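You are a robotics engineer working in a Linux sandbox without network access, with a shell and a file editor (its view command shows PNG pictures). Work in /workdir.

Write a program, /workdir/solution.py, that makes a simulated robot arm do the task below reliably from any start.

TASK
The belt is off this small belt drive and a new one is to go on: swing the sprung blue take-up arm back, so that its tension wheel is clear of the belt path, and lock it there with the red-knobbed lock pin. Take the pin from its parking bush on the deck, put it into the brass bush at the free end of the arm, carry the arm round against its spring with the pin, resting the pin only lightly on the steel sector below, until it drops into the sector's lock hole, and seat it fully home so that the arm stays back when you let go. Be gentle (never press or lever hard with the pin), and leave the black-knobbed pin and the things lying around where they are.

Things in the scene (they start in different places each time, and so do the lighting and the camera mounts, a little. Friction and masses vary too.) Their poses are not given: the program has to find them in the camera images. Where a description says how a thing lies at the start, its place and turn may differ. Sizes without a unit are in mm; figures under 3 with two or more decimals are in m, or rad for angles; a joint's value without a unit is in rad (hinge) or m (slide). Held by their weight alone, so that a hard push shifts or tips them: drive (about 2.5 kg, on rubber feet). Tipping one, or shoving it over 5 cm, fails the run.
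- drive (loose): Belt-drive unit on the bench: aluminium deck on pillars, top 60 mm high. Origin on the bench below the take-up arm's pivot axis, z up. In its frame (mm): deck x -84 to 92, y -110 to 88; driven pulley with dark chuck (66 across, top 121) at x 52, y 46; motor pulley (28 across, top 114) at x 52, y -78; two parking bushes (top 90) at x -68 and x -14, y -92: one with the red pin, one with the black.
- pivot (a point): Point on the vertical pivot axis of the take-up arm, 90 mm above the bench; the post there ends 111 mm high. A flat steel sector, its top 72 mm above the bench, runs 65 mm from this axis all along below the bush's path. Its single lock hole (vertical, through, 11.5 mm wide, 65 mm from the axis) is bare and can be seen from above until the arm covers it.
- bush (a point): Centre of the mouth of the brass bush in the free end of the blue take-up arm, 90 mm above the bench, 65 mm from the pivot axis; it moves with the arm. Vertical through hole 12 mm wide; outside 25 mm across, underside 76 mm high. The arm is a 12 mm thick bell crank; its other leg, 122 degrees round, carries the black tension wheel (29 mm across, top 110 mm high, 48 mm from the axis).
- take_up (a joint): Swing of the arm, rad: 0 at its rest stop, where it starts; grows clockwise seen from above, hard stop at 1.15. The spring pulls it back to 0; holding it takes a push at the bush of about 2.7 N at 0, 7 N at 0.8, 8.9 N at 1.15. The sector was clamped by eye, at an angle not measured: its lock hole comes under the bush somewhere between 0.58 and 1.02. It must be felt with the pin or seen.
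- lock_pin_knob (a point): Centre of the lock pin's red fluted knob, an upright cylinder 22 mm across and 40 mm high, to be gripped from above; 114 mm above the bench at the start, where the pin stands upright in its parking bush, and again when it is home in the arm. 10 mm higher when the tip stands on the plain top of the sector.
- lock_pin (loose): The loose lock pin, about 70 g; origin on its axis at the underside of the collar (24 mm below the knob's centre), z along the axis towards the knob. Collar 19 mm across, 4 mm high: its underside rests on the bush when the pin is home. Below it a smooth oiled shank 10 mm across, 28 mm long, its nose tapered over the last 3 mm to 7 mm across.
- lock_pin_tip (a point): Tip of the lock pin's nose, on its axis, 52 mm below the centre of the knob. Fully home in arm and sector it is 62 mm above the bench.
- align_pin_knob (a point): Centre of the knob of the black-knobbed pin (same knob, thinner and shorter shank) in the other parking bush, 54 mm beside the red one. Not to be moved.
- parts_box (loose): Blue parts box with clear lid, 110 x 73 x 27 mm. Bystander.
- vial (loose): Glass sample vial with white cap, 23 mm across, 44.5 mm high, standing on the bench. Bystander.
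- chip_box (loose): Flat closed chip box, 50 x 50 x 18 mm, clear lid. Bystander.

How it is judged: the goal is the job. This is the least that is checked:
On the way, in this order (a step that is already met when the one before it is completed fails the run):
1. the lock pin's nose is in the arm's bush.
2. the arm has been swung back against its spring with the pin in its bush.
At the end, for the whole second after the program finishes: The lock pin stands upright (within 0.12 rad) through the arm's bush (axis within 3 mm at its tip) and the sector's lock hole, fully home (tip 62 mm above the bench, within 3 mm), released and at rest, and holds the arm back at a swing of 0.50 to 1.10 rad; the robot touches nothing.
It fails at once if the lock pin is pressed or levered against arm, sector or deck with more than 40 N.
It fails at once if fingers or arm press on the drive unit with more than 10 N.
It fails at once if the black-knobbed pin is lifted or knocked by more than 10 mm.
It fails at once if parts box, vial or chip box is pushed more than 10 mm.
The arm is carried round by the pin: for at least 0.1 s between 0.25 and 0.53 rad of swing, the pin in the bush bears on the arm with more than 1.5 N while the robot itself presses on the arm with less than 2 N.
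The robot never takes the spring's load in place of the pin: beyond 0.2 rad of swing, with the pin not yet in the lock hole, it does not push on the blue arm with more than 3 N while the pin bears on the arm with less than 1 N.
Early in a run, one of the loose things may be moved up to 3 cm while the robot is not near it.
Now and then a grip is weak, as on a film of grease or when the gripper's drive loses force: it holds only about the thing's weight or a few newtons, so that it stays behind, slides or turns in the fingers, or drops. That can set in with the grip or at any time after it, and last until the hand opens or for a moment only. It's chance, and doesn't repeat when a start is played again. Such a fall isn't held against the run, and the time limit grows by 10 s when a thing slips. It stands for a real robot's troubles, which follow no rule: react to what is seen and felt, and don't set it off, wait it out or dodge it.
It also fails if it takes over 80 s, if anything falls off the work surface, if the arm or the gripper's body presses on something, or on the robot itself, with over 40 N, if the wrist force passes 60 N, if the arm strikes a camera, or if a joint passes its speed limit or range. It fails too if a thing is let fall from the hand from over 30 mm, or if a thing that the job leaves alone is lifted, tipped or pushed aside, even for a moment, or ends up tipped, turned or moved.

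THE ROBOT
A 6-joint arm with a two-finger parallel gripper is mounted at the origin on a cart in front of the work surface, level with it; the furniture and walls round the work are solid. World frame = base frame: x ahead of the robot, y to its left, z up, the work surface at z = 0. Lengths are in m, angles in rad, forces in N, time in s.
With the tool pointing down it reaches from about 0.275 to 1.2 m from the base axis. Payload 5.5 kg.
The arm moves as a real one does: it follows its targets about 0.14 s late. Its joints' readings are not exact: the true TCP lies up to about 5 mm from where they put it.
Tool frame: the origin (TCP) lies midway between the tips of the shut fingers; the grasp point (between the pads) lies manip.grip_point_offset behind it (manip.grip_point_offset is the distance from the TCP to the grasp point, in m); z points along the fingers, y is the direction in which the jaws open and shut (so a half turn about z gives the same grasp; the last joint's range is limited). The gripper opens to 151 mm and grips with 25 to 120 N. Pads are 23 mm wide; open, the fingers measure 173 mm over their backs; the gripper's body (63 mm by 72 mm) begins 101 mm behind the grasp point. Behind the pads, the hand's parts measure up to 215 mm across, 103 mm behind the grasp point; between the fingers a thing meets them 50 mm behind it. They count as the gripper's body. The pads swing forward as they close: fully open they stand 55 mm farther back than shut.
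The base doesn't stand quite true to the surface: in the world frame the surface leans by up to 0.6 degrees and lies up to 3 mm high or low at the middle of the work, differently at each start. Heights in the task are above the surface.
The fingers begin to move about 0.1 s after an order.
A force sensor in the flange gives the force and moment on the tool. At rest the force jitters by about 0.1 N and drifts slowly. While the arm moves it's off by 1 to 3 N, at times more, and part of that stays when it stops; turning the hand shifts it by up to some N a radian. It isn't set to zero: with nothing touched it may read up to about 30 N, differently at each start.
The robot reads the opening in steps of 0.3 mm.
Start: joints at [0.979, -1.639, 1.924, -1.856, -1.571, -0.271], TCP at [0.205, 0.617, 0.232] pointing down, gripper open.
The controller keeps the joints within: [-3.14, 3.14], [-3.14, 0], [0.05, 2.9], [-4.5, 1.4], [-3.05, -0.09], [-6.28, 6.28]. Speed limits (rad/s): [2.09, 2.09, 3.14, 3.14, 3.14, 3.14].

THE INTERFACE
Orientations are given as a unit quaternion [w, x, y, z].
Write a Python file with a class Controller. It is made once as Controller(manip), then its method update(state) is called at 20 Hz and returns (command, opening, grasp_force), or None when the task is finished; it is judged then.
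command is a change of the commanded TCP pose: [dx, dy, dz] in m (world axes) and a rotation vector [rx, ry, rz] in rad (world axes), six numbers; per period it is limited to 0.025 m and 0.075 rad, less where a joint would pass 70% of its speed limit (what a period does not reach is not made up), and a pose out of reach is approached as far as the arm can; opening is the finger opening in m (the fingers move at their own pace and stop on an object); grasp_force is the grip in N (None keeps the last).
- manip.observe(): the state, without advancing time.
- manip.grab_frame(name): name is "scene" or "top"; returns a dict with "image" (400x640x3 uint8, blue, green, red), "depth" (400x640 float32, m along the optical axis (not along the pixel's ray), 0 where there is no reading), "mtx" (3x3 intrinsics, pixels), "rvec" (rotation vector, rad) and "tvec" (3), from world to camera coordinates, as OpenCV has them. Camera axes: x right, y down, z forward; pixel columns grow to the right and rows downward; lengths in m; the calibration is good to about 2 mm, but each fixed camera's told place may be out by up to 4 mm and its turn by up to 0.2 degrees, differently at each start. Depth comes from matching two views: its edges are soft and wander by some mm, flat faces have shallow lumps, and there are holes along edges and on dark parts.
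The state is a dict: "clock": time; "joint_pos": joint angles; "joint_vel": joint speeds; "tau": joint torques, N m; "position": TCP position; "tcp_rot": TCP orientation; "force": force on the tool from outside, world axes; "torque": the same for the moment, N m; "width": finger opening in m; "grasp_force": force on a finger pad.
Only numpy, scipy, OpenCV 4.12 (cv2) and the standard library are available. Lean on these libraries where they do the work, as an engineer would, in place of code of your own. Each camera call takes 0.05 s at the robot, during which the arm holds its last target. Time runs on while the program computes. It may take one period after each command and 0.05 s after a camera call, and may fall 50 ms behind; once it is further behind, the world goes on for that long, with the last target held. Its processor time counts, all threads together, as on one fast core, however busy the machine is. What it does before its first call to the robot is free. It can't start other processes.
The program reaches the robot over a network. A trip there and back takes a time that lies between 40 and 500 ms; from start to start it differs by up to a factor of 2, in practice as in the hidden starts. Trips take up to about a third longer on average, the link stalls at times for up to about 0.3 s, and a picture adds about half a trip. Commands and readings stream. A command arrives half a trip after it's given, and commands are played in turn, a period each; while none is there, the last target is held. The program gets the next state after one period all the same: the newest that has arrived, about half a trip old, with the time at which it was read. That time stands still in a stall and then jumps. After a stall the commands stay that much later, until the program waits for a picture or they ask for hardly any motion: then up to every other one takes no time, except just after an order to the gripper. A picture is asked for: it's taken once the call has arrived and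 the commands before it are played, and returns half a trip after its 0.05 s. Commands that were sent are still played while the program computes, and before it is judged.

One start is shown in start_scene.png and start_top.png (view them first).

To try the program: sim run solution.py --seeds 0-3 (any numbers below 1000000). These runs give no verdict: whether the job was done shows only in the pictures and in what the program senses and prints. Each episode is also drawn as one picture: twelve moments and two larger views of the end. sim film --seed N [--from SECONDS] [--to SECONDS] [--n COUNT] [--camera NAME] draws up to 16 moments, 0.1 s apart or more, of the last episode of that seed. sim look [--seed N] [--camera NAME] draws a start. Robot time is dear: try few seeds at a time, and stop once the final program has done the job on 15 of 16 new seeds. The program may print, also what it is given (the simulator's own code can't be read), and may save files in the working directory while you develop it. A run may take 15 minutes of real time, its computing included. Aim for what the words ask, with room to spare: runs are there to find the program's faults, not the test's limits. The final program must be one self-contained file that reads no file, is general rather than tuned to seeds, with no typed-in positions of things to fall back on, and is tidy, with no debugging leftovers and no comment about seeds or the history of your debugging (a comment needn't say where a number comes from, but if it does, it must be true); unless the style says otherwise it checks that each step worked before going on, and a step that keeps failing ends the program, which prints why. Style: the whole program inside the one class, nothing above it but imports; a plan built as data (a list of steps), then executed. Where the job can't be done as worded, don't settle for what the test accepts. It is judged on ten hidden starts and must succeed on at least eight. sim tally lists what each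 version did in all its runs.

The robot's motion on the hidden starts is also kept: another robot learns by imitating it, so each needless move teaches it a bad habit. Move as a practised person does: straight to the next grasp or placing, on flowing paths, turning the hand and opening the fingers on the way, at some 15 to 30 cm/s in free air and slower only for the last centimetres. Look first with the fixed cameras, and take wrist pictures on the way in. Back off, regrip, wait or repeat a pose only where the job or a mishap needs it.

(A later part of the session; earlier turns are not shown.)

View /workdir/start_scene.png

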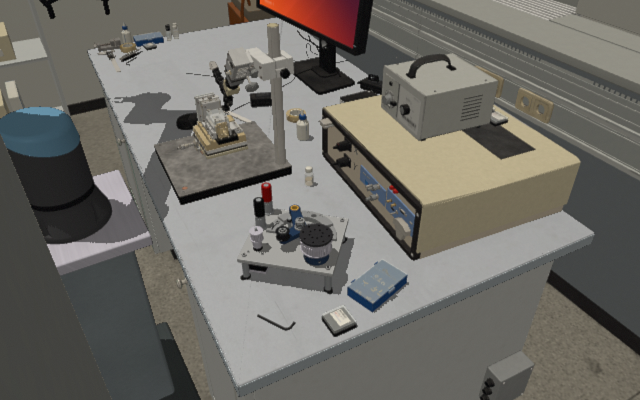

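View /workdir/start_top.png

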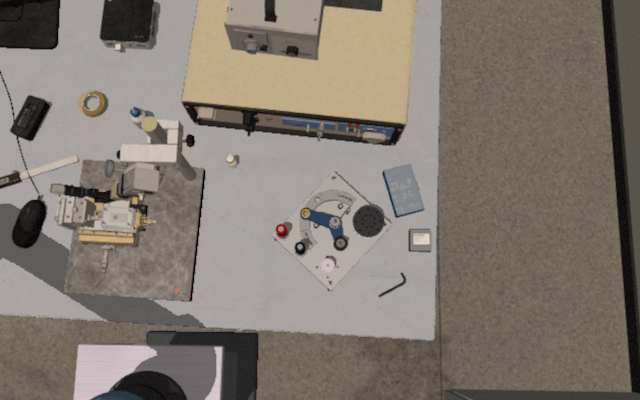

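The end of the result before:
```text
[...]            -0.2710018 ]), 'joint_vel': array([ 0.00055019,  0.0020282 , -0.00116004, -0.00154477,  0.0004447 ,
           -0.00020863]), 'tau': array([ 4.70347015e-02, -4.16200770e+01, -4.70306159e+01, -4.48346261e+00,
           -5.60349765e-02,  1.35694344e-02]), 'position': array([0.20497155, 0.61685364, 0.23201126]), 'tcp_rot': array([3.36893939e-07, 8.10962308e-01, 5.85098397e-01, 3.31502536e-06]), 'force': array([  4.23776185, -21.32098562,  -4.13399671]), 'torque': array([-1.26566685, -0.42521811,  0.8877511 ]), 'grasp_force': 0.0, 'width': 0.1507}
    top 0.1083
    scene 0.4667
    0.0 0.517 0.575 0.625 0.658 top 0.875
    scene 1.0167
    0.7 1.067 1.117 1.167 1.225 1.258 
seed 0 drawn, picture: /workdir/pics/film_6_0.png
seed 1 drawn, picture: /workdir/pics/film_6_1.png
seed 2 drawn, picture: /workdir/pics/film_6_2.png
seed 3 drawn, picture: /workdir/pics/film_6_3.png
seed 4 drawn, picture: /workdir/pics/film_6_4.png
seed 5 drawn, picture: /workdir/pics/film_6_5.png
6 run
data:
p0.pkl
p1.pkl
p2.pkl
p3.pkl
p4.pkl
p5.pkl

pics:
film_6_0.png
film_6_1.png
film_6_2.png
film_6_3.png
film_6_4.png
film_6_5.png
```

```bash
cd /workdir; cat > v.py <<'E'
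import pickle,numpy as np,cv2
np.set_printoptions(precision=4,suppress=True)
def cloud(f):
    R=cv2.Rodrigues(np.array(f['rvec'],float))[0];K=f['mtx'];v,u=np.mgrid[:400,:640];d=f['depth']
    P=np.dstack([(u-K[0,2])/K[0,0]*d,(v-K[1,2])/K[1,1]*d,d]);return (P-np.ravel(f['tvec']))@R, -R.T@np.ravel(f['tvec'])
if __name__=='__main__':
  for ci in (0,1):
    T=[];D=[]
    for i in range(6):
        f=pickle.load(open(f'data/p{i}.pkl','rb'))['fr'][ci]
        P,C=cloud(f); print(C,f['mtx'].ravel()[[0,2,4,5]],np.ravel(f['rvec']))
        cx,cy=[(335,230),(295,235)][ci]
        if i==0: print(P[cy,cx],P[125,150],P[60,300],P[230,282])
        sl=np.s_[cy-80:cy+80,cx-80:cx+80]
        T.append(cv2.resize(f['image'][sl],None,fx=4,fy=4,interpolation=cv2.INTER_CUBIC))
        h=cv2.applyColorMap(np.clip(P[sl][...,2]/0.14*255,0,255).astype('u1'),cv2.COLORMAP_TURBO);h[f['depth'][sl]==0]=255
        D.append(cv2.resize(h,None,fx=4,fy=4,interpolation=0))
    cv2.imwrite(f'c{ci}.png',np.vstack([np.hstack(T[:3]),np.hstack(T[3:])]))
    cv2.imwrite(f'd{ci}.png',np.vstack([np.hstack(D[:3]),np.hstack(D[3:])]))
E
python3 v.py
```

View /workdir/c0.png

View /workdir/c1.png

View /workdir/d0.png

View /workdir/pics/film_6_0.png

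```text
[ 0.2147 -0.3675  1.3972] [617.1275 313.9492 617.1275 203.1141] [ 2.1075 -2.1355  0.1871]
[ 0.4023 -0.4036  0.065 ] [0.6664 0.026  0.0044] [ 0.7475 -0.3338  0.1781] [ 0.2147 -0.3675  1.3972]
[ 0.24   -0.3556  1.3818] [617.1275 313.9492 617.1275 203.1141] [ 2.122  -2.1619  0.1778]
[ 0.2107 -0.3727  1.4056] [617.1275 313.9492 617.1275 203.1141] [ 2.0858 -2.1494  0.1862]
[ 0.2266 -0.3526  1.3857] [617.1275 313.9492 617.1275 203.1141] [ 2.1234 -2.1155  0.1998]
[ 0.2385 -0.3554  1.3819] [617.1275 313.9492 617.1275 203.1141] [ 2.094  -2.1591  0.2086]
[ 0.2044 -0.3694  1.4061] [617.1275 313.9492 617.1275 203.1141] [ 2.0943 -2.1346  0.2033]
[ 0.0186 -1.1636  0.7881] [533.5845 315.5334 533.5845 200.6422] [ 2.1698 -0.5094  0.2938]
[ 0.3906 -0.3924  0.0563] [ 0.2458  0.3126 -0.0026] [ 0.539  -0.1046  0.3096] [ 0.3715 -0.3686  0.0588]
[ 0.0435 -1.1524  0.7909] [533.5845 315.5334 533.5845 200.6422] [ 2.1644 -0.5739  0.2706]
[ 0.0162 -1.178   0.786 ] [533.5845 315.5334 533.5845 200.6422] [ 2.1676 -0.5562  0.2785]
[ 0.0218 -1.175   0.7807] [533.5845 315.5334 533.5845 200.6422] [ 2.1531 -0.5821  0.2516]
[ 0.038  -1.1484  0.8138] [533.5845 315.5334 533.5845 200.6422] [ 2.1955 -0.5718  0.2705]
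[ 0.0277 -1.1509  0.777 ] [533.5845 315.5334 533.5845 200.6422] [ 2.1316 -0.5907  0.2799]
```

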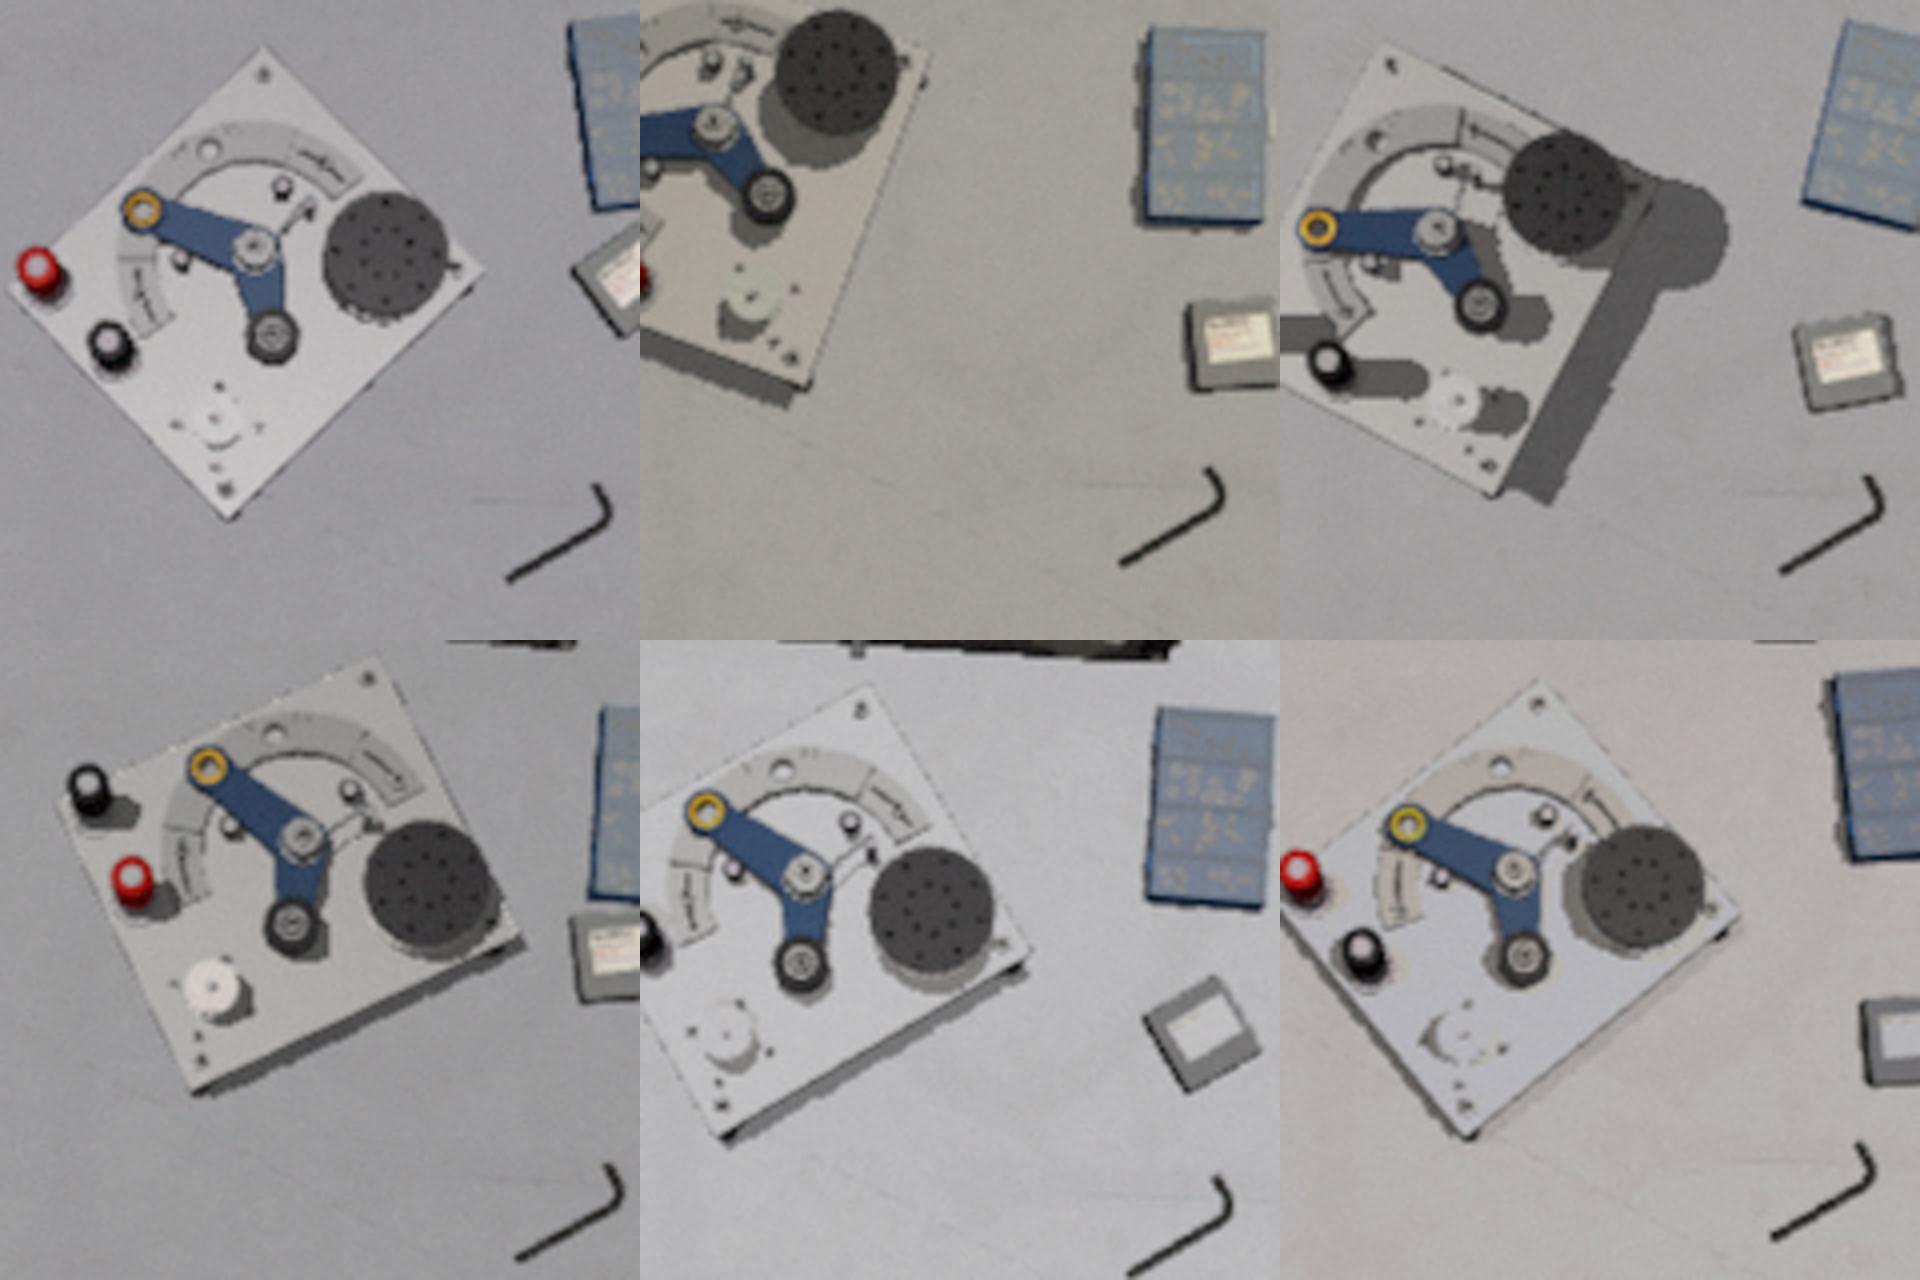

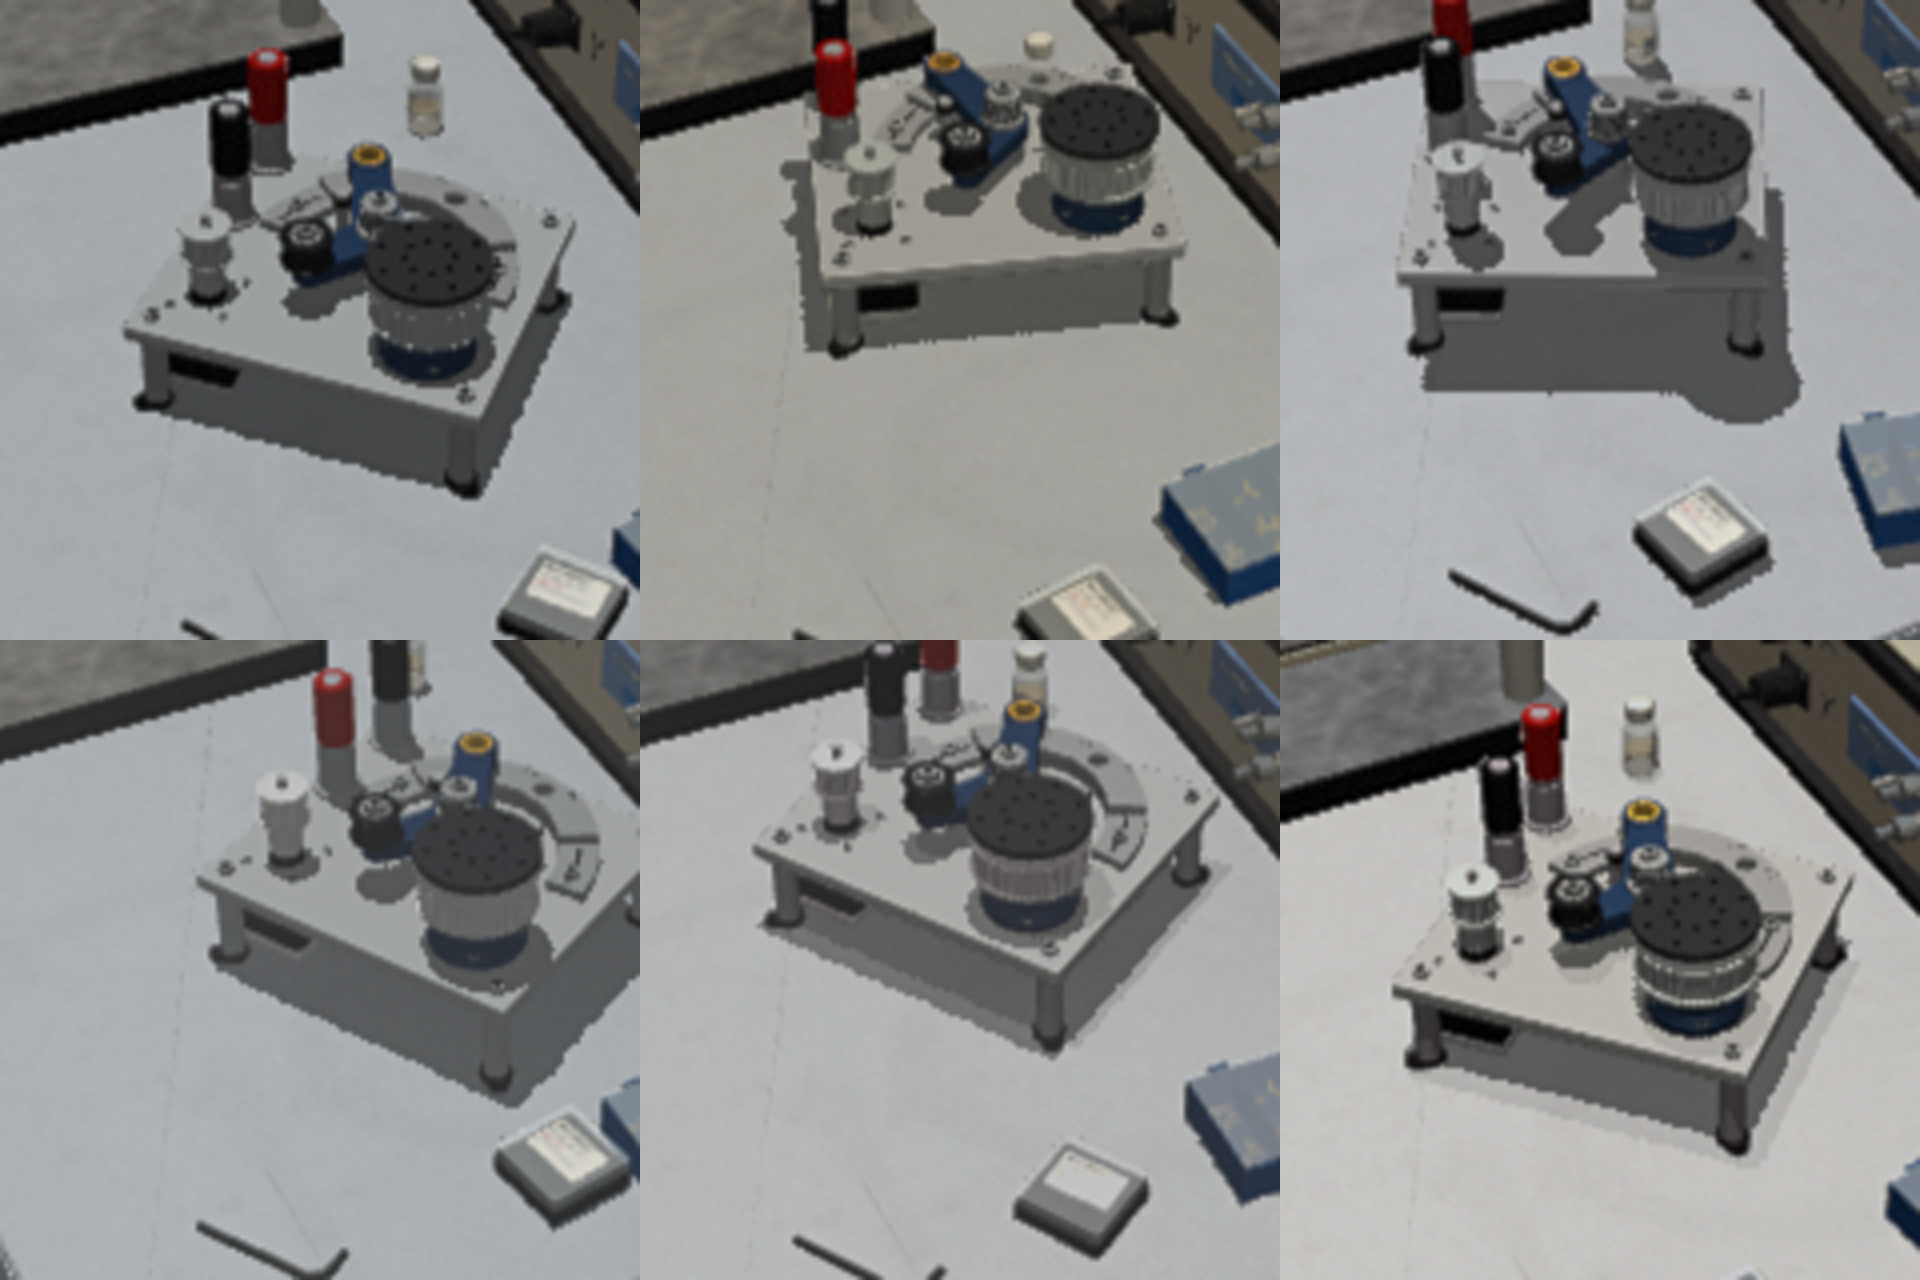

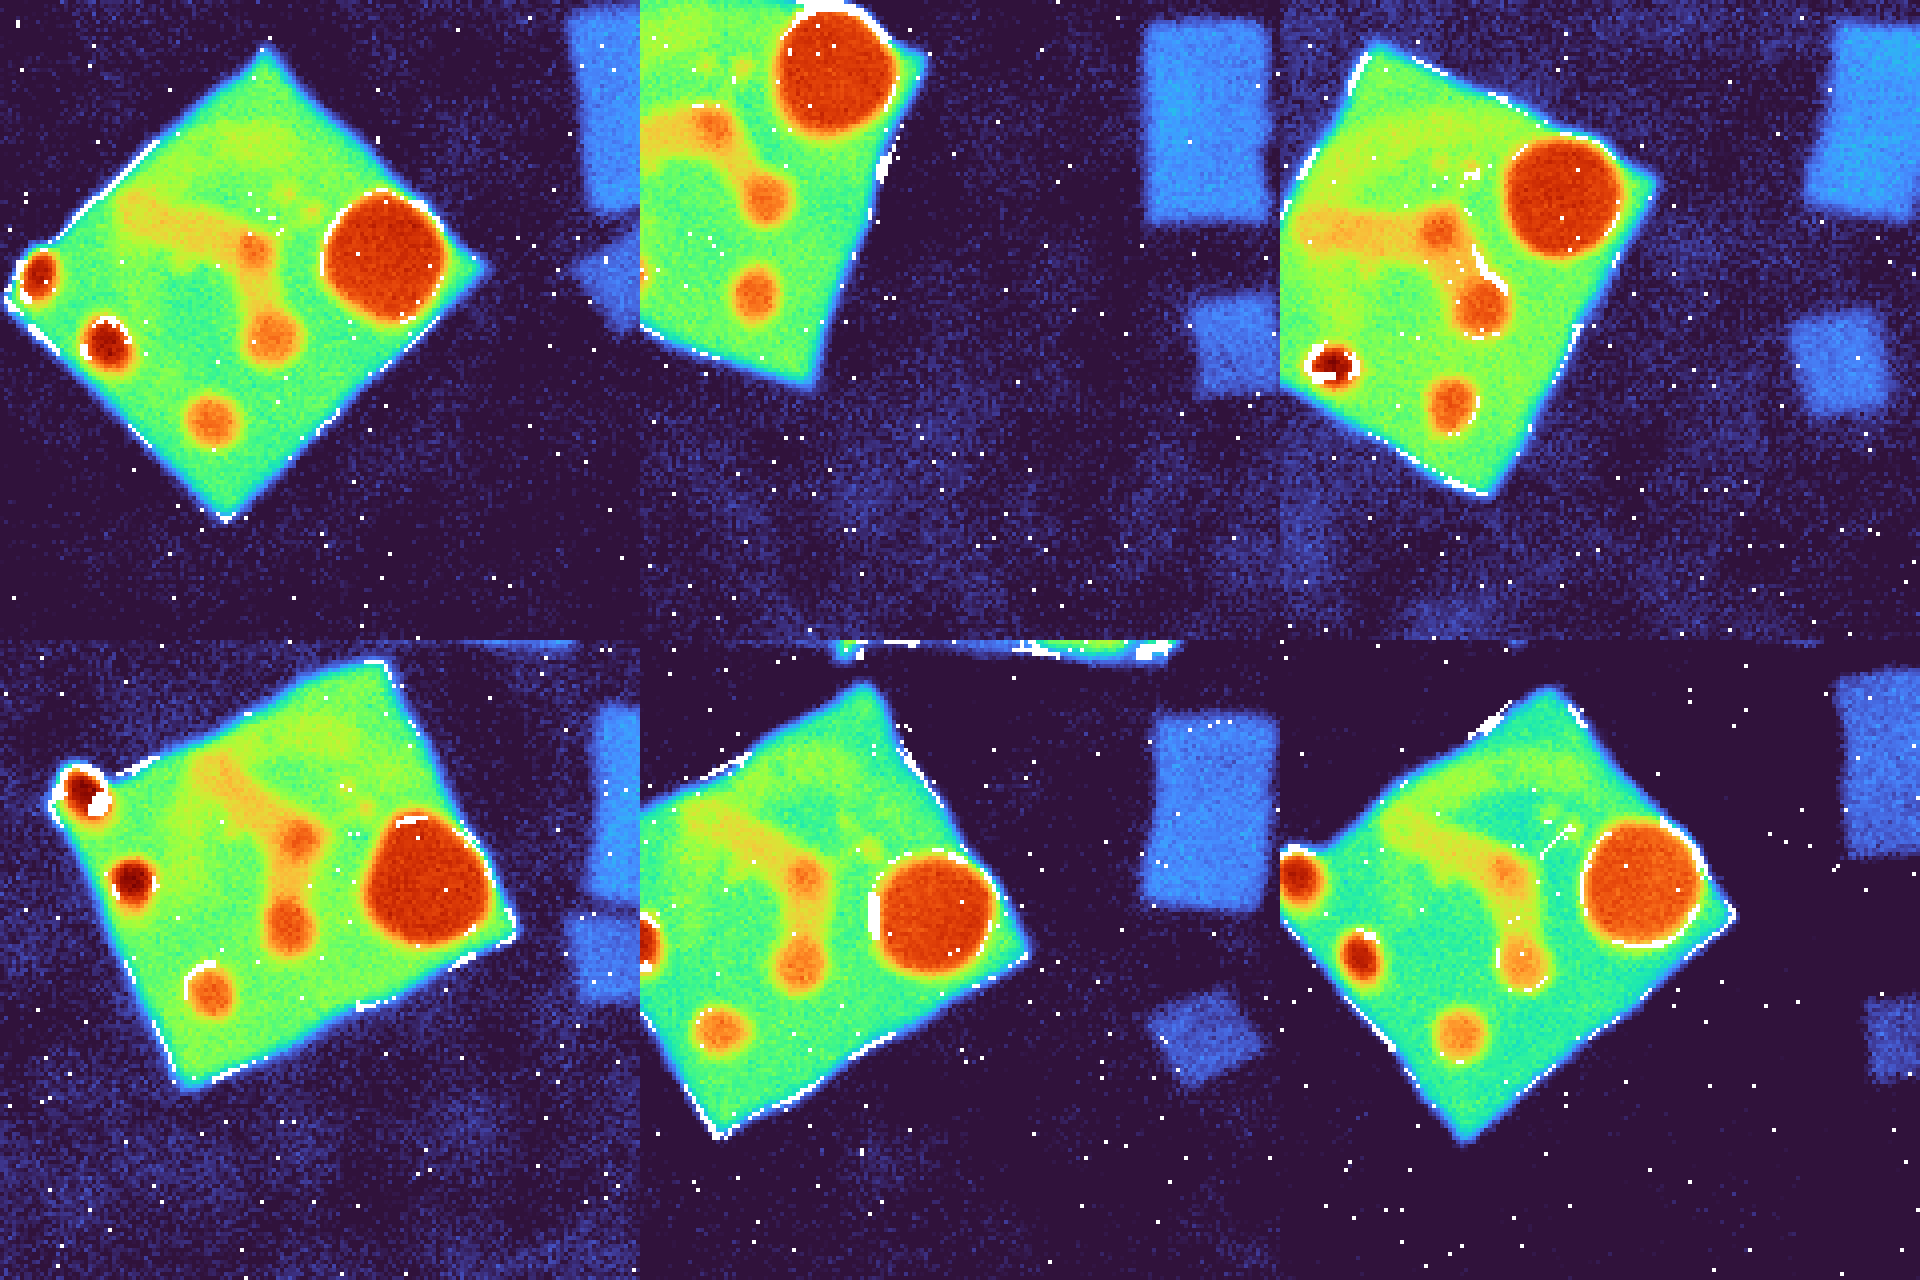

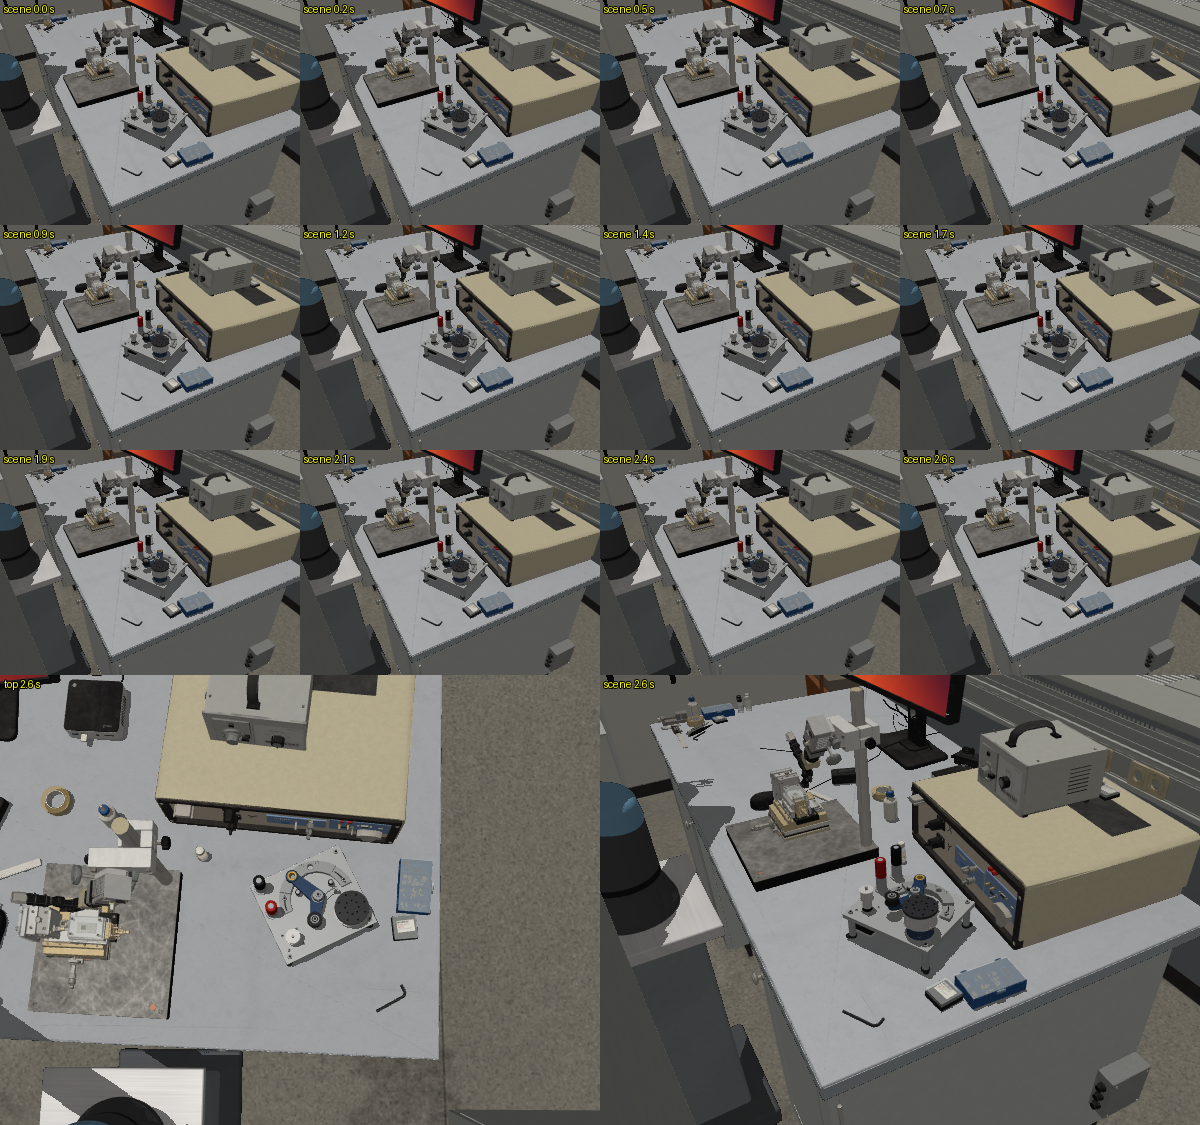

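```bash
cd /workdir; cat > h.py <<'E'
from v import *
ims=[]
for i in (0,1):
    d=pickle.load(open(f'data/p{i}.pkl','rb'))
    print(np.std([s['force'] for s in d['st']],0),np.std([s['torque'] for s in d['st']],0))
    H=np.zeros((100,160))
    for f in d['fr'][:2]:
        P,C=cloud(f);P=P[f['depth']>0]
        a=((0.95-P[:,0])*100).astype(int);b=((0.85-P[:,1])*100).astype(int);ok=(a>=0)&(a<100)&(b>=0)&(b<160)
        np.maximum.at(H,(a[ok],b[ok]),P[ok,2])
    im=cv2.resize(cv2.applyColorMap(np.clip(H/0.45*255,0,255).astype('u1'),cv2.COLORMAP_TURBO),None,fx=7,fy=7,interpolation=0)
    for a in range(5,100,10):
        cv2.line(im,(0,a*7),(1120,a*7),(120,120,120));cv2.putText(im,'%.1f'%(0.95-a/100),(0,a*7),0,.5,(255,255,255))
    for a in range(5,160,10):
        cv2.line(im,(a*7,0),(a*7,700),(120,120,120));cv2.putText(im,'%.1f'%(0.85-a/100),(a*7,15),0,.5,(255,255,255))
    ims.append(im)
    for x in np.arange(.26,.6,.02): print(round(x,2),(H[int((.95-x)*100)-1:int((.95-x)*100)+1,60:110].max(0).reshape(-1,2).max(1)*100).astype(int).tolist())
cv2.imwrite('h.png',np.vstack(ims))
E
python3 h.py
```

View /workdir/h.png

```text
[0.0832 0.1024 0.0659] [0.0043 0.0044 0.0073]
0.26 [0, 1, 1, 3, 3, 3, 2, 3, 3, 3, 3, 2, 3, 3, 2, 3, 2, 2, 0, 0, 0, 0, 0, 0, 0]
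0.28 [0, 0, 1, 3, 3, 3, 3, 3, 3, 3, 3, 3, 2, 3, 2, 3, 3, 2, 0, 0, 0, 0, 0, 0, 0]
0.3 [0, 1, 2, 3, 3, 3, 4, 5, 5, 3, 3, 3, 3, 3, 3, 3, 3, 2, 0, 1, 0, 0, 0, 0, 0]
0.32 [0, 1, 1, 2, 3, 3, 4, 5, 4, 3, 3, 3, 3, 3, 3, 3, 3, 2, 0, 0, 0, 0, 0, 0, 0]
0.34 [0, 0, 1, 2, 3, 3, 5, 5, 6, 5, 4, 3, 3, 3, 3, 3, 3, 3, 0, 0, 0, 0, 0, 0, 0]
0.36 [0, 0, 4, 5, 6, 8, 8, 8, 9, 10, 8, 10, 3, 3, 3, 3, 3, 3, 0, 0, 0, 0, 0, 0, 1]
0.38 [2, 3, 12, 13, 15, 15, 15, 15, 14, 14, 14, 14, 14, 12, 3, 3, 3, 3, 0, 0, 0, 0, 0, 5, 8]
0.4 [7, 6, 12, 14, 15, 15, 15, 15, 14, 14, 14, 14, 14, 31, 32, 31, 32, 2, 0, 0, 2, 2, 1, 8, 12]
0.42 [1, 4, 0, 13, 15, 24, 24, 23, 21, 21, 23, 26, 29, 32, 34, 34, 32, 3, 0, 2, 3, 6, 7, 8, 12]
0.44 [0, 1, 21, 21, 23, 25, 24, 23, 21, 21, 22, 31, 32, 33, 34, 34, 32, 3, 2, 2, 3, 5, 0, 11, 8]
0.46 [19, 20, 21, 20, 17, 19, 13, 16, 16, 8, 20, 31, 32, 32, 33, 33, 32, 32, 31, 0, 0, 7, 0, 0, 0]
0.48 [20, 19, 9, 10, 10, 11, 8, 5, 7, 21, 22, 29, 31, 32, 32, 32, 32, 32, 32, 4, 5, 0, 1, 2, 0]
0.5 [1, 2, 7, 9, 3, 3, 18, 5, 19, 20, 21, 27, 31, 32, 32, 39, 39, 38, 32, 30, 0, 0, 1, 2, 0]
0.52 [2, 0, 1, 2, 3, 17, 18, 19, 19, 15, 21, 3, 21, 30, 34, 39, 39, 38, 32, 0, 0, 0, 0, 0, 1]
0.54 [1, 13, 14, 15, 16, 16, 4, 3, 10, 11, 31, 32, 19, 20, 34, 35, 33, 32, 29, 0, 0, 5, 5, 0, 0]
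0.56 [12, 13, 1, 1, 15, 1, 2, 4, 1, 30, 7, 12, 19, 30, 1, 30, 30, 27, 0, 1, 3, 4, 4, 0, 0]
0.58 [0, 0, 0, 0, 0, 0, 0, 2, 3, 4, 5, 18, 0, 0, 0, 3, 11, 0, 1, 2, 2, 1, 1, 0, 0]
[0.0595 0.0909 0.116 ] [0.0055 0.0057 0.0053]
0.26 [1, 1, 2, 3, 3, 3, 3, 3, 3, 4, 3, 3, 3, 3, 3, 3, 3, 3, 0, 0, 0, 1, 1, 1, 0]
0.28 [0, 1, 2, 3, 3, 3, 3, 3, 3, 4, 4, 3, 4, 3, 3, 3, 3, 3, 1, 0, 1, 1, 1, 0, 0]
0.3 [1, 1, 2, 3, 3, 4, 5, 6, 3, 3, 3, 3, 3, 3, 3, 3, 3, 3, 0, 0, 1, 1, 1, 1, 0]
0.32 [1, 1, 2, 3, 3, 4, 5, 6, 3, 3, 3, 3, 3, 3, 3, 3, 3, 3, 0, 1, 1, 0, 1, 1, 0]
0.34 [1, 2, 2, 3, 5, 5, 5, 6, 6, 4, 5, 3, 3, 3, 3, 3, 3, 3, 0, 0, 1, 0, 1, 0, 0]
0.36 [1, 2, 2, 5, 7, 8, 8, 8, 9, 10, 9, 8, 3, 3, 3, 3, 3, 3, 0, 0, 0, 0, 1, 0, 0]
0.38 [3, 4, 7, 15, 15, 15, 14, 14, 15, 14, 15, 15, 14, 4, 3, 3, 3, 3, 0, 1, 1, 0, 1, 3, 6]
0.4 [4, 5, 13, 15, 15, 15, 15, 15, 15, 15, 15, 14, 14, 13, 3, 3, 3, 3, 0, 0, 1, 6, 8, 13, 13]
0.42 [11, 4, 13, 15, 15, 24, 23, 22, 21, 21, 24, 28, 30, 33, 34, 34, 33, 3, 1, 3, 9, 13, 13, 12, 13]
0.44 [2, 4, 10, 23, 23, 25, 24, 23, 21, 28, 29, 30, 31, 33, 34, 34, 33, 5, 4, 10, 10, 12, 12, 7, 7]
0.46 [4, 18, 20, 22, 7, 21, 17, 13, 27, 19, 29, 31, 31, 33, 34, 33, 32, 32, 8, 9, 10, 6, 7, 8, 8]
0.48 [3, 4, 4, 4, 24, 7, 25, 17, 18, 20, 5, 31, 32, 32, 33, 32, 32, 32, 32, 0, 3, 5, 8, 9, 9]
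0.5 [1, 21, 1, 3, 14, 14, 18, 18, 3, 3, 3, 29, 32, 32, 32, 39, 39, 33, 32, 30, 0, 6, 7, 8, 9]
0.52 [1, 21, 14, 14, 15, 4, 5, 6, 7, 3, 30, 31, 31, 31, 35, 39, 39, 39, 32, 30, 0, 0, 6, 7, 8]
0.54 [11, 13, 2, 2, 16, 3, 4, 6, 28, 3, 3, 3, 4, 29, 38, 38, 38, 32, 32, 0, 0, 0, 4, 7, 7]
0.56 [1, 1, 1, 2, 2, 2, 27, 4, 1, 2, 0, 0, 23, 28, 32, 30, 31, 31, 1, 1, 4, 5, 5, 6, 6]
0.58 [12, 0, 0, 0, 25, 1, 1, 4, 4, 2, 14, 30, 32, 24, 22, 22, 2, 0, 1, 2, 4, 4, 4, 5, 6]
```

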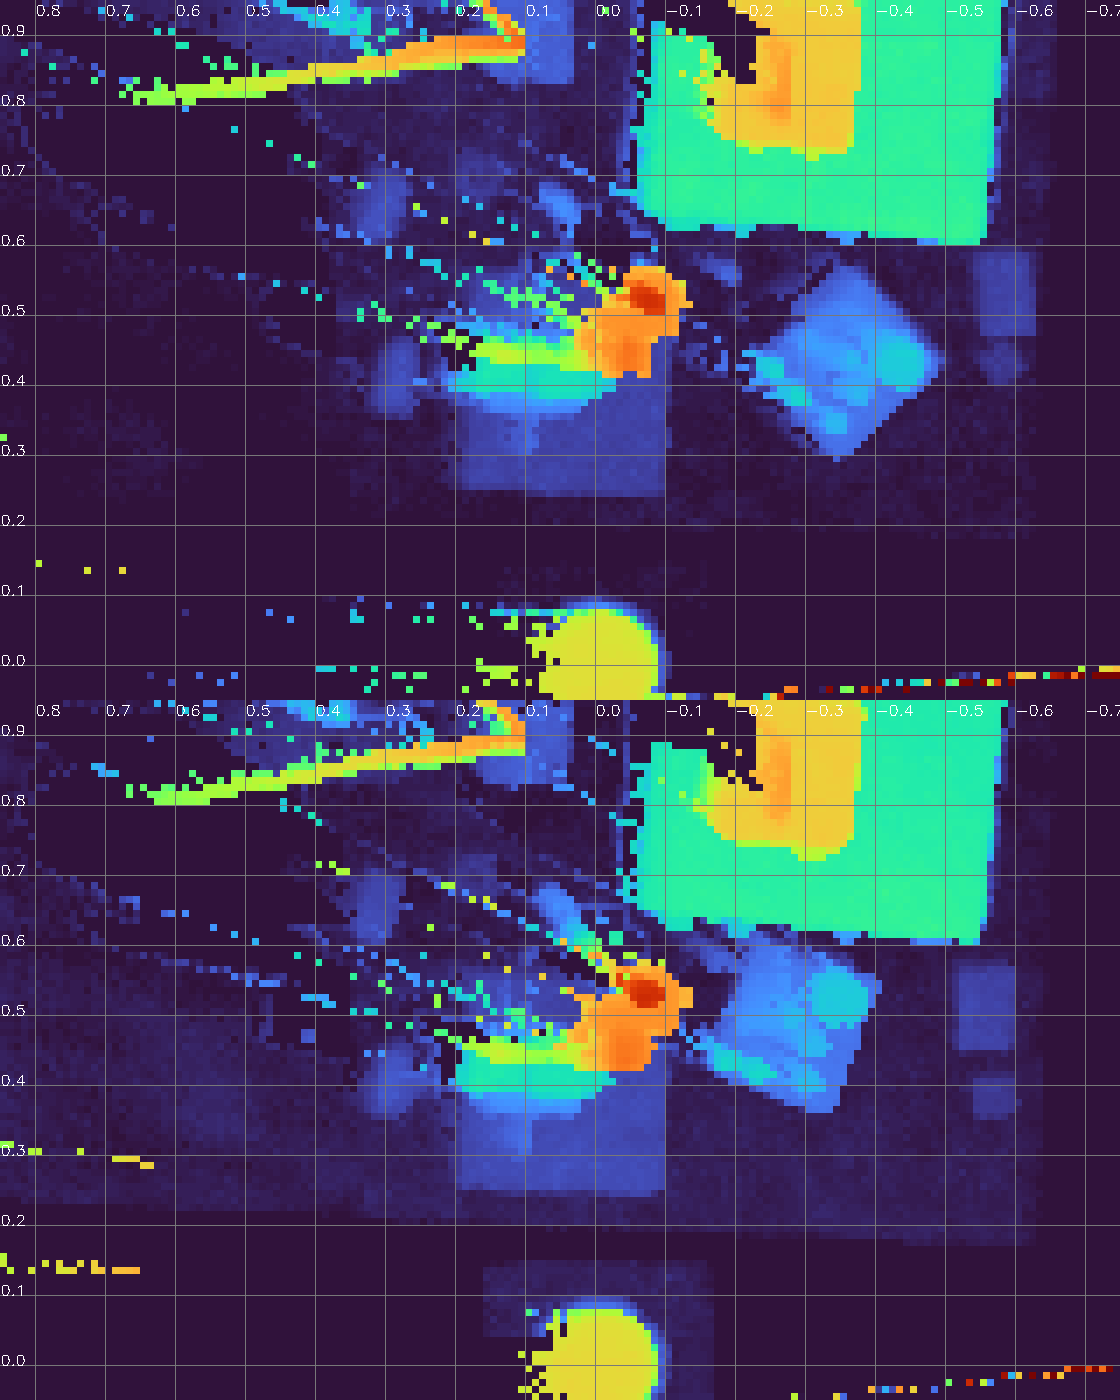

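```bash
cd /workdir; cat > per.py <<'E'
import numpy as np, cv2, itertools
from scipy import ndimage, optimize
class P:
    def view(s,f):
        R=cv2.Rodrigues(np.asarray(f['rvec'],float))[0];t=np.ravel(f['tvec']);K=np.asarray(f['mtx'],float)
        v,u=np.mgrid[:400,:640];d=f['depth']
        pts=(np.dstack([(u-K[0,2])/K[0,0]*d,(v-K[1,2])/K[1,1]*d,d])-t)@R
        pts[d==0]=np.nan
        return dict(image=f['image'],pts=pts,P=K@np.c_[R,t],eye=-R.T@t)
    def back(s,v,px,z):
        ray=np.linalg.solve(v['P'][:,:3],[*px,1.]);return v['eye']+ray*(z-v['eye'][2])/ray[2]
    def sample(s,v,im,X):
        h=X@v['P'][:,:3].T+v['P'][:,3]
        return ndimage.map_coordinates(im,[h[...,1]/h[...,2],h[...,0]/h[...,2]],order=1,mode='nearest')
    def blobs(s,v,m,z,lo,hi):
        n,l,st,c=cv2.connectedComponentsWithStats(cv2.morphologyEx(m.astype('u1'),cv2.MORPH_CLOSE,np.ones((3,3))))
        return [s.back(v,c[i],z)[:2] for i in range(1,n) if lo<=st[i,4]<=hi]
    def coarse(s,v):
        h,sa,va=cv2.split(cv2.cvtColor(v['image'],cv2.COLOR_BGR2HSV));z=v['pts'][...,2]
        red=s.blobs(v,((h<8)|(h>170))&(sa>130)&(va>45),.130,25,300)
        brass=s.blobs(v,(h>10)&(h<35)&(sa>90)&(va>70)&~(abs(z-.085)>.03),.09,12,120)
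        chuck=s.blobs(v,(va<110)&(abs(z-.121)<.015),.121,450,1100)
        out=[]
        for r,b,c,px in itertools.product(red,brass,chuck,(-.068,-.014)):
            A=np.array([px-.092j,.065*np.exp(1j*np.radians(206)),.052+.046j]);B=np.array([r,b,c])@[1,1j]
            w=np.vdot(A-A.mean(),B-B.mean());w/=abs(w);o=B.mean()-w*A.mean()
            out.append((abs(o+w*A-B).max(),o,w,px))
        return min(out,key=lambda a:a[0])
    def level(s,v,o):
        p=v['pts'][::2,::2].reshape(-1,3);p=p[(np.hypot(p[:,0]-o.real,p[:,1]-o.imag)<.25)&(abs(p[:,2])<.018)]
        A=np.c_[p[:,:2]-[o.real,o.imag],np.ones(len(p))];k=np.ones(len(p),bool)
        for _ in range(3):
            c=np.linalg.lstsq(A[k],p[k,2],rcond=None)[0];k=abs(A@c-p[:,2])<.005
        return c
E
cat > t.py <<'E'
from per import *
import pickle
np.set_printoptions(precision=4,suppress=True)
s=P();rows=[]
for i in range(6):
    fr=pickle.load(open(f'data/p{i}.pkl','rb'))['fr'];vs=[s.view(f) for f in fr[:2]]
    e,o,w,px=s.coarse(vs[0]);print(round(e,4),np.round(o,4),np.degrees(np.angle(w)),px,[s.level(v,o) for v in vs])
    row=[]
    for v in vs:
      z0=s.level(v,o)[2]
      for c,z,hf in [(px-.092j,.134,.025),(-.082-px-.092j,.134,.025),(.065*np.exp(1j*np.radians(206)),.09,.025),(0,.111,.025),(.052+.046j,.121,.05),(.065*np.exp(1j*np.radians(160)),.072,.025)]:
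        a,b=np.mgrid[hf:-hf:160j,-hf:hf:160j];q=o+w*(c+b+1j*a)
        X=np.dstack([q.real,q.imag,np.full(q.shape,z+z0)])
        im=np.dstack([s.sample(v,v['image'][...,k],X) for k in range(3)]).copy();cv2.drawMarker(im,(80,80),(0,255,0),0,6);row.append(im)
    rows.append(np.hstack(row))
cv2.imwrite('o.png',np.vstack(rows))
E
python3 t.py
```

View /workdir/o.png

```text
0.003 (0.4357-0.3684j) -136.92164001144542 -0.068 [array([ 0.0074, -0.0037, -0.0009]), array([ 0.0112,  0.0011, -0.0014])]
0.0024 (0.4938-0.2813j) -110.92571011663476 -0.014 [array([-0.0089,  0.0022,  0.0002]), array([-0.0063,  0.0062,  0.0027])]
0.0028 (0.4497-0.3177j) -119.60133167868005 -0.068 [array([0.0036, 0.007 , 0.0034]), array([0.0036, 0.013 , 0.0002])]
0.0028 (0.4832-0.3829j) -154.10389752514743 -0.014 [array([0.0006, 0.0019, 0.0022]), array([-0.0017,  0.0155,  0.0081])]
0.0031 (0.4689-0.3325j) -151.58259549034324 -0.068 [array([-0.0035, -0.0032, -0.0028]), array([-0.0065, -0.0032, -0.0002])]
0.0025 (0.4574-0.3621j) -140.95335453932236 -0.068 [array([ 0.0015,  0.0074, -0.0058]), array([-0.    ,  0.0106, -0.0022])]
```

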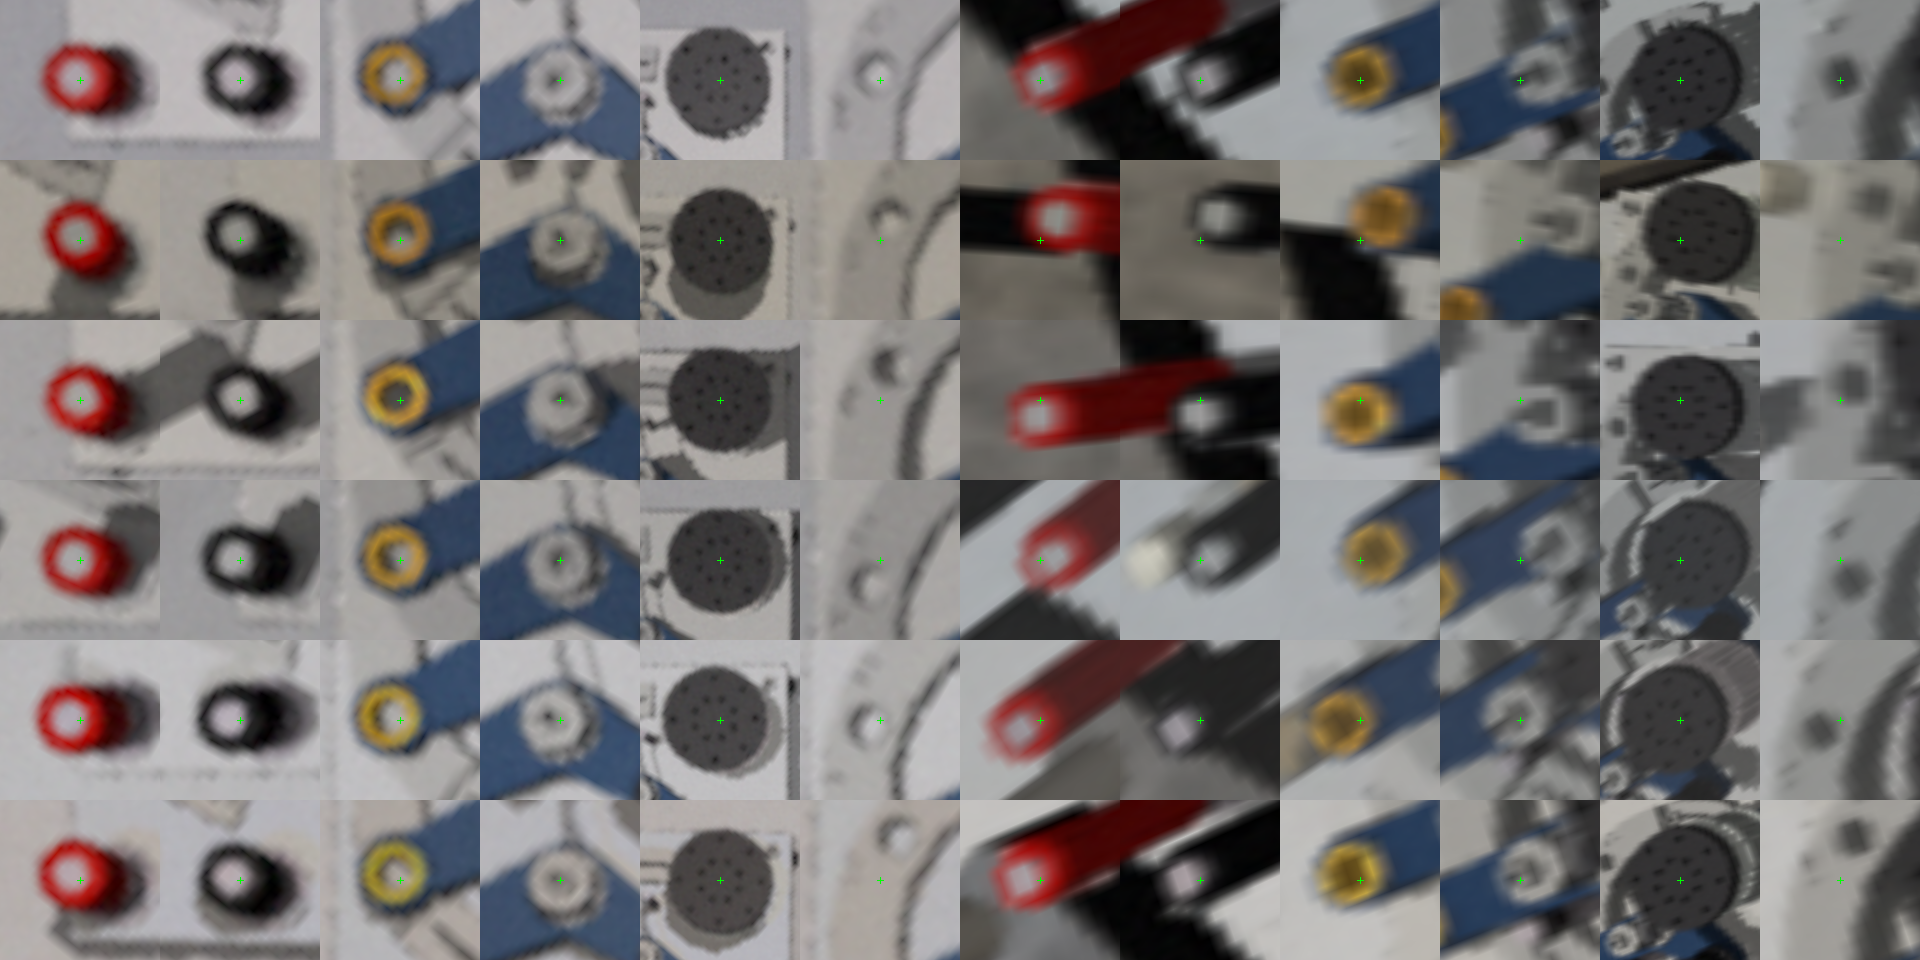

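```bash
cd /workdir; cat >> per.py <<'E'
    def circle(s,v,im,c,z,r,reach):
        ring=np.exp(2j*np.pi*np.arange(32)/32)
        for half,n in((reach,int(reach/.001)+1),(.002,17)):
            g=np.linspace(-half,half,n);cs=(c+g[:,None]+1j*g).ravel()
            def at(rr):
                q=cs[:,None]+rr*ring;return s.sample(v,im,np.dstack([q.real,q.imag,np.full(q.shape,z)]))
            d=at(r-.002)-at(r+.002);sc=(np.sign(d)*np.sqrt(abs(d))).mean(1);c=cs[sc.argmax()]
        return c,sc.max()
E
cat > t2.py <<'E'
from per import *
import pickle,time
np.set_printoptions(precision=1,suppress=True,linewidth=200)
s=P();rows=[]
for i in range(6):
    fr=pickle.load(open(f'data/p{i}.pkl','rb'))['fr'];vs=[s.view(f) for f in fr]
    for v in vs[:2]:
      e,o,w,px=s.coarse(vs[0])
      pl=s.level(v,o);b,g,r=cv2.split(v['image'].astype('f4'))
      L=[(px-.092j,.134,.0055,g),(-.082-px-.092j,.134,.0055,g),(.052+.046j,.121,.033,-g),(.065*np.exp(1j*np.radians(206)),.09,.0095,r-b)]
      A=np.array([l[0] for l in L]);res=[s.circle(v,im,o+w*c,z+pl@[(w*c).real,(w*c).imag,1],rr,.014) for c,z,rr,im in L];B=np.array([a[0] for a in res])
      n=3;w=np.vdot(A[:n]-A[:n].mean(),B[:n]-B[:n].mean());w/=abs(w);o=B[:n].mean()-w*A[:n].mean()
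      print(i,np.round(o*1e3,1),round(np.degrees(np.angle(w)),2),((B-o)/w-A)*1e3,np.array([a[1] for a in res]),np.round((B[3]-B[0])*1e3,1))
E
python3 t2.py
```

```text
0 (436.4-367.7j) -137.26 [ 0.3+0.1j  0.2+0.8j -0.5-0.9j -0.5+1.6j] [ 9.8 10.2  8.3 10.4] (37.6-53.7j)
0 (436.5-368.6j) -139.27 [ 5.8-2.7j -8.7-1.2j  2.9+3.9j  2.1-1.7j] [8.6 8.8 4.7 8.9] (37.6-52.7j)
1 (494-281.9j) -111.75 [ 0.1+0.4j  0.4+0.3j -0.5-0.8j -0.2+0.9j] [10.3  9.8  7.6 10.4] (75.9+17.8j)
1 (495.2-292.9j) -112.9 [-0.8+0.2j  0.2-0.8j  0.6+0.6j -1.8-0.4j] [9.1 8.3 7.1 8.3] (75.7+17.3j)
2 (450.2-317.8j) -119.65 [ 0. +0.1j  0.2+0.3j -0.3-0.4j -0.6+0.7j] [10.7 10.7  7.8 11.4] (51.2-39.4j)
2 (443.9-318.1j) -120.55 [ 0.1-1.4j -1.3-0.1j  1.3+1.5j -2.2-0.2j] [8.7 9.4 5.5 9.4] (52-39.2j)
3 (483.6-382.6j) -154.63 [-0.2+0.2j  0.1-0.2j  0.1+0.j  -0.7+0.5j] [10.8 10.5  7.9 10.9] (67.9-38.5j)
3 (477.8-388.9j) -154.44 [-0.5-0.7j -0.3-0.5j  0.8+1.2j -1.9-0.7j] [8.1 7.9 5.1 8.6] (68.7-37.5j)
4 (471.8-331.4j) -151.67 [-0. -0.2j -0.1+0.2j  0.1+0.1j -0.2+0.7j] [11.2 10.9  8.9 11. ] (22.3-61.2j)
4 (473.1-329.3j) -151.4 [-1.2-1.9j -1.3-1.7j  2.5+3.6j -1.3-0.4j] [7.7 8.3 5.1 8.6] (22.8-61.7j)
5 (457.8-362.1j) -142.34 [-0. +0.1j  0.1+0.j  -0.1-0.2j -0.5+0.5j] [10.6 10.3  7.9 10.3] (31.8-56.1j)
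5 (457.9-363.1j) -142.56 [-0.7-1.6j -0.8-0.3j  1.5+1.8j -1.8-0.5j] [8.9 9.6 5.1 9.6] (32.6-56.4j)
```

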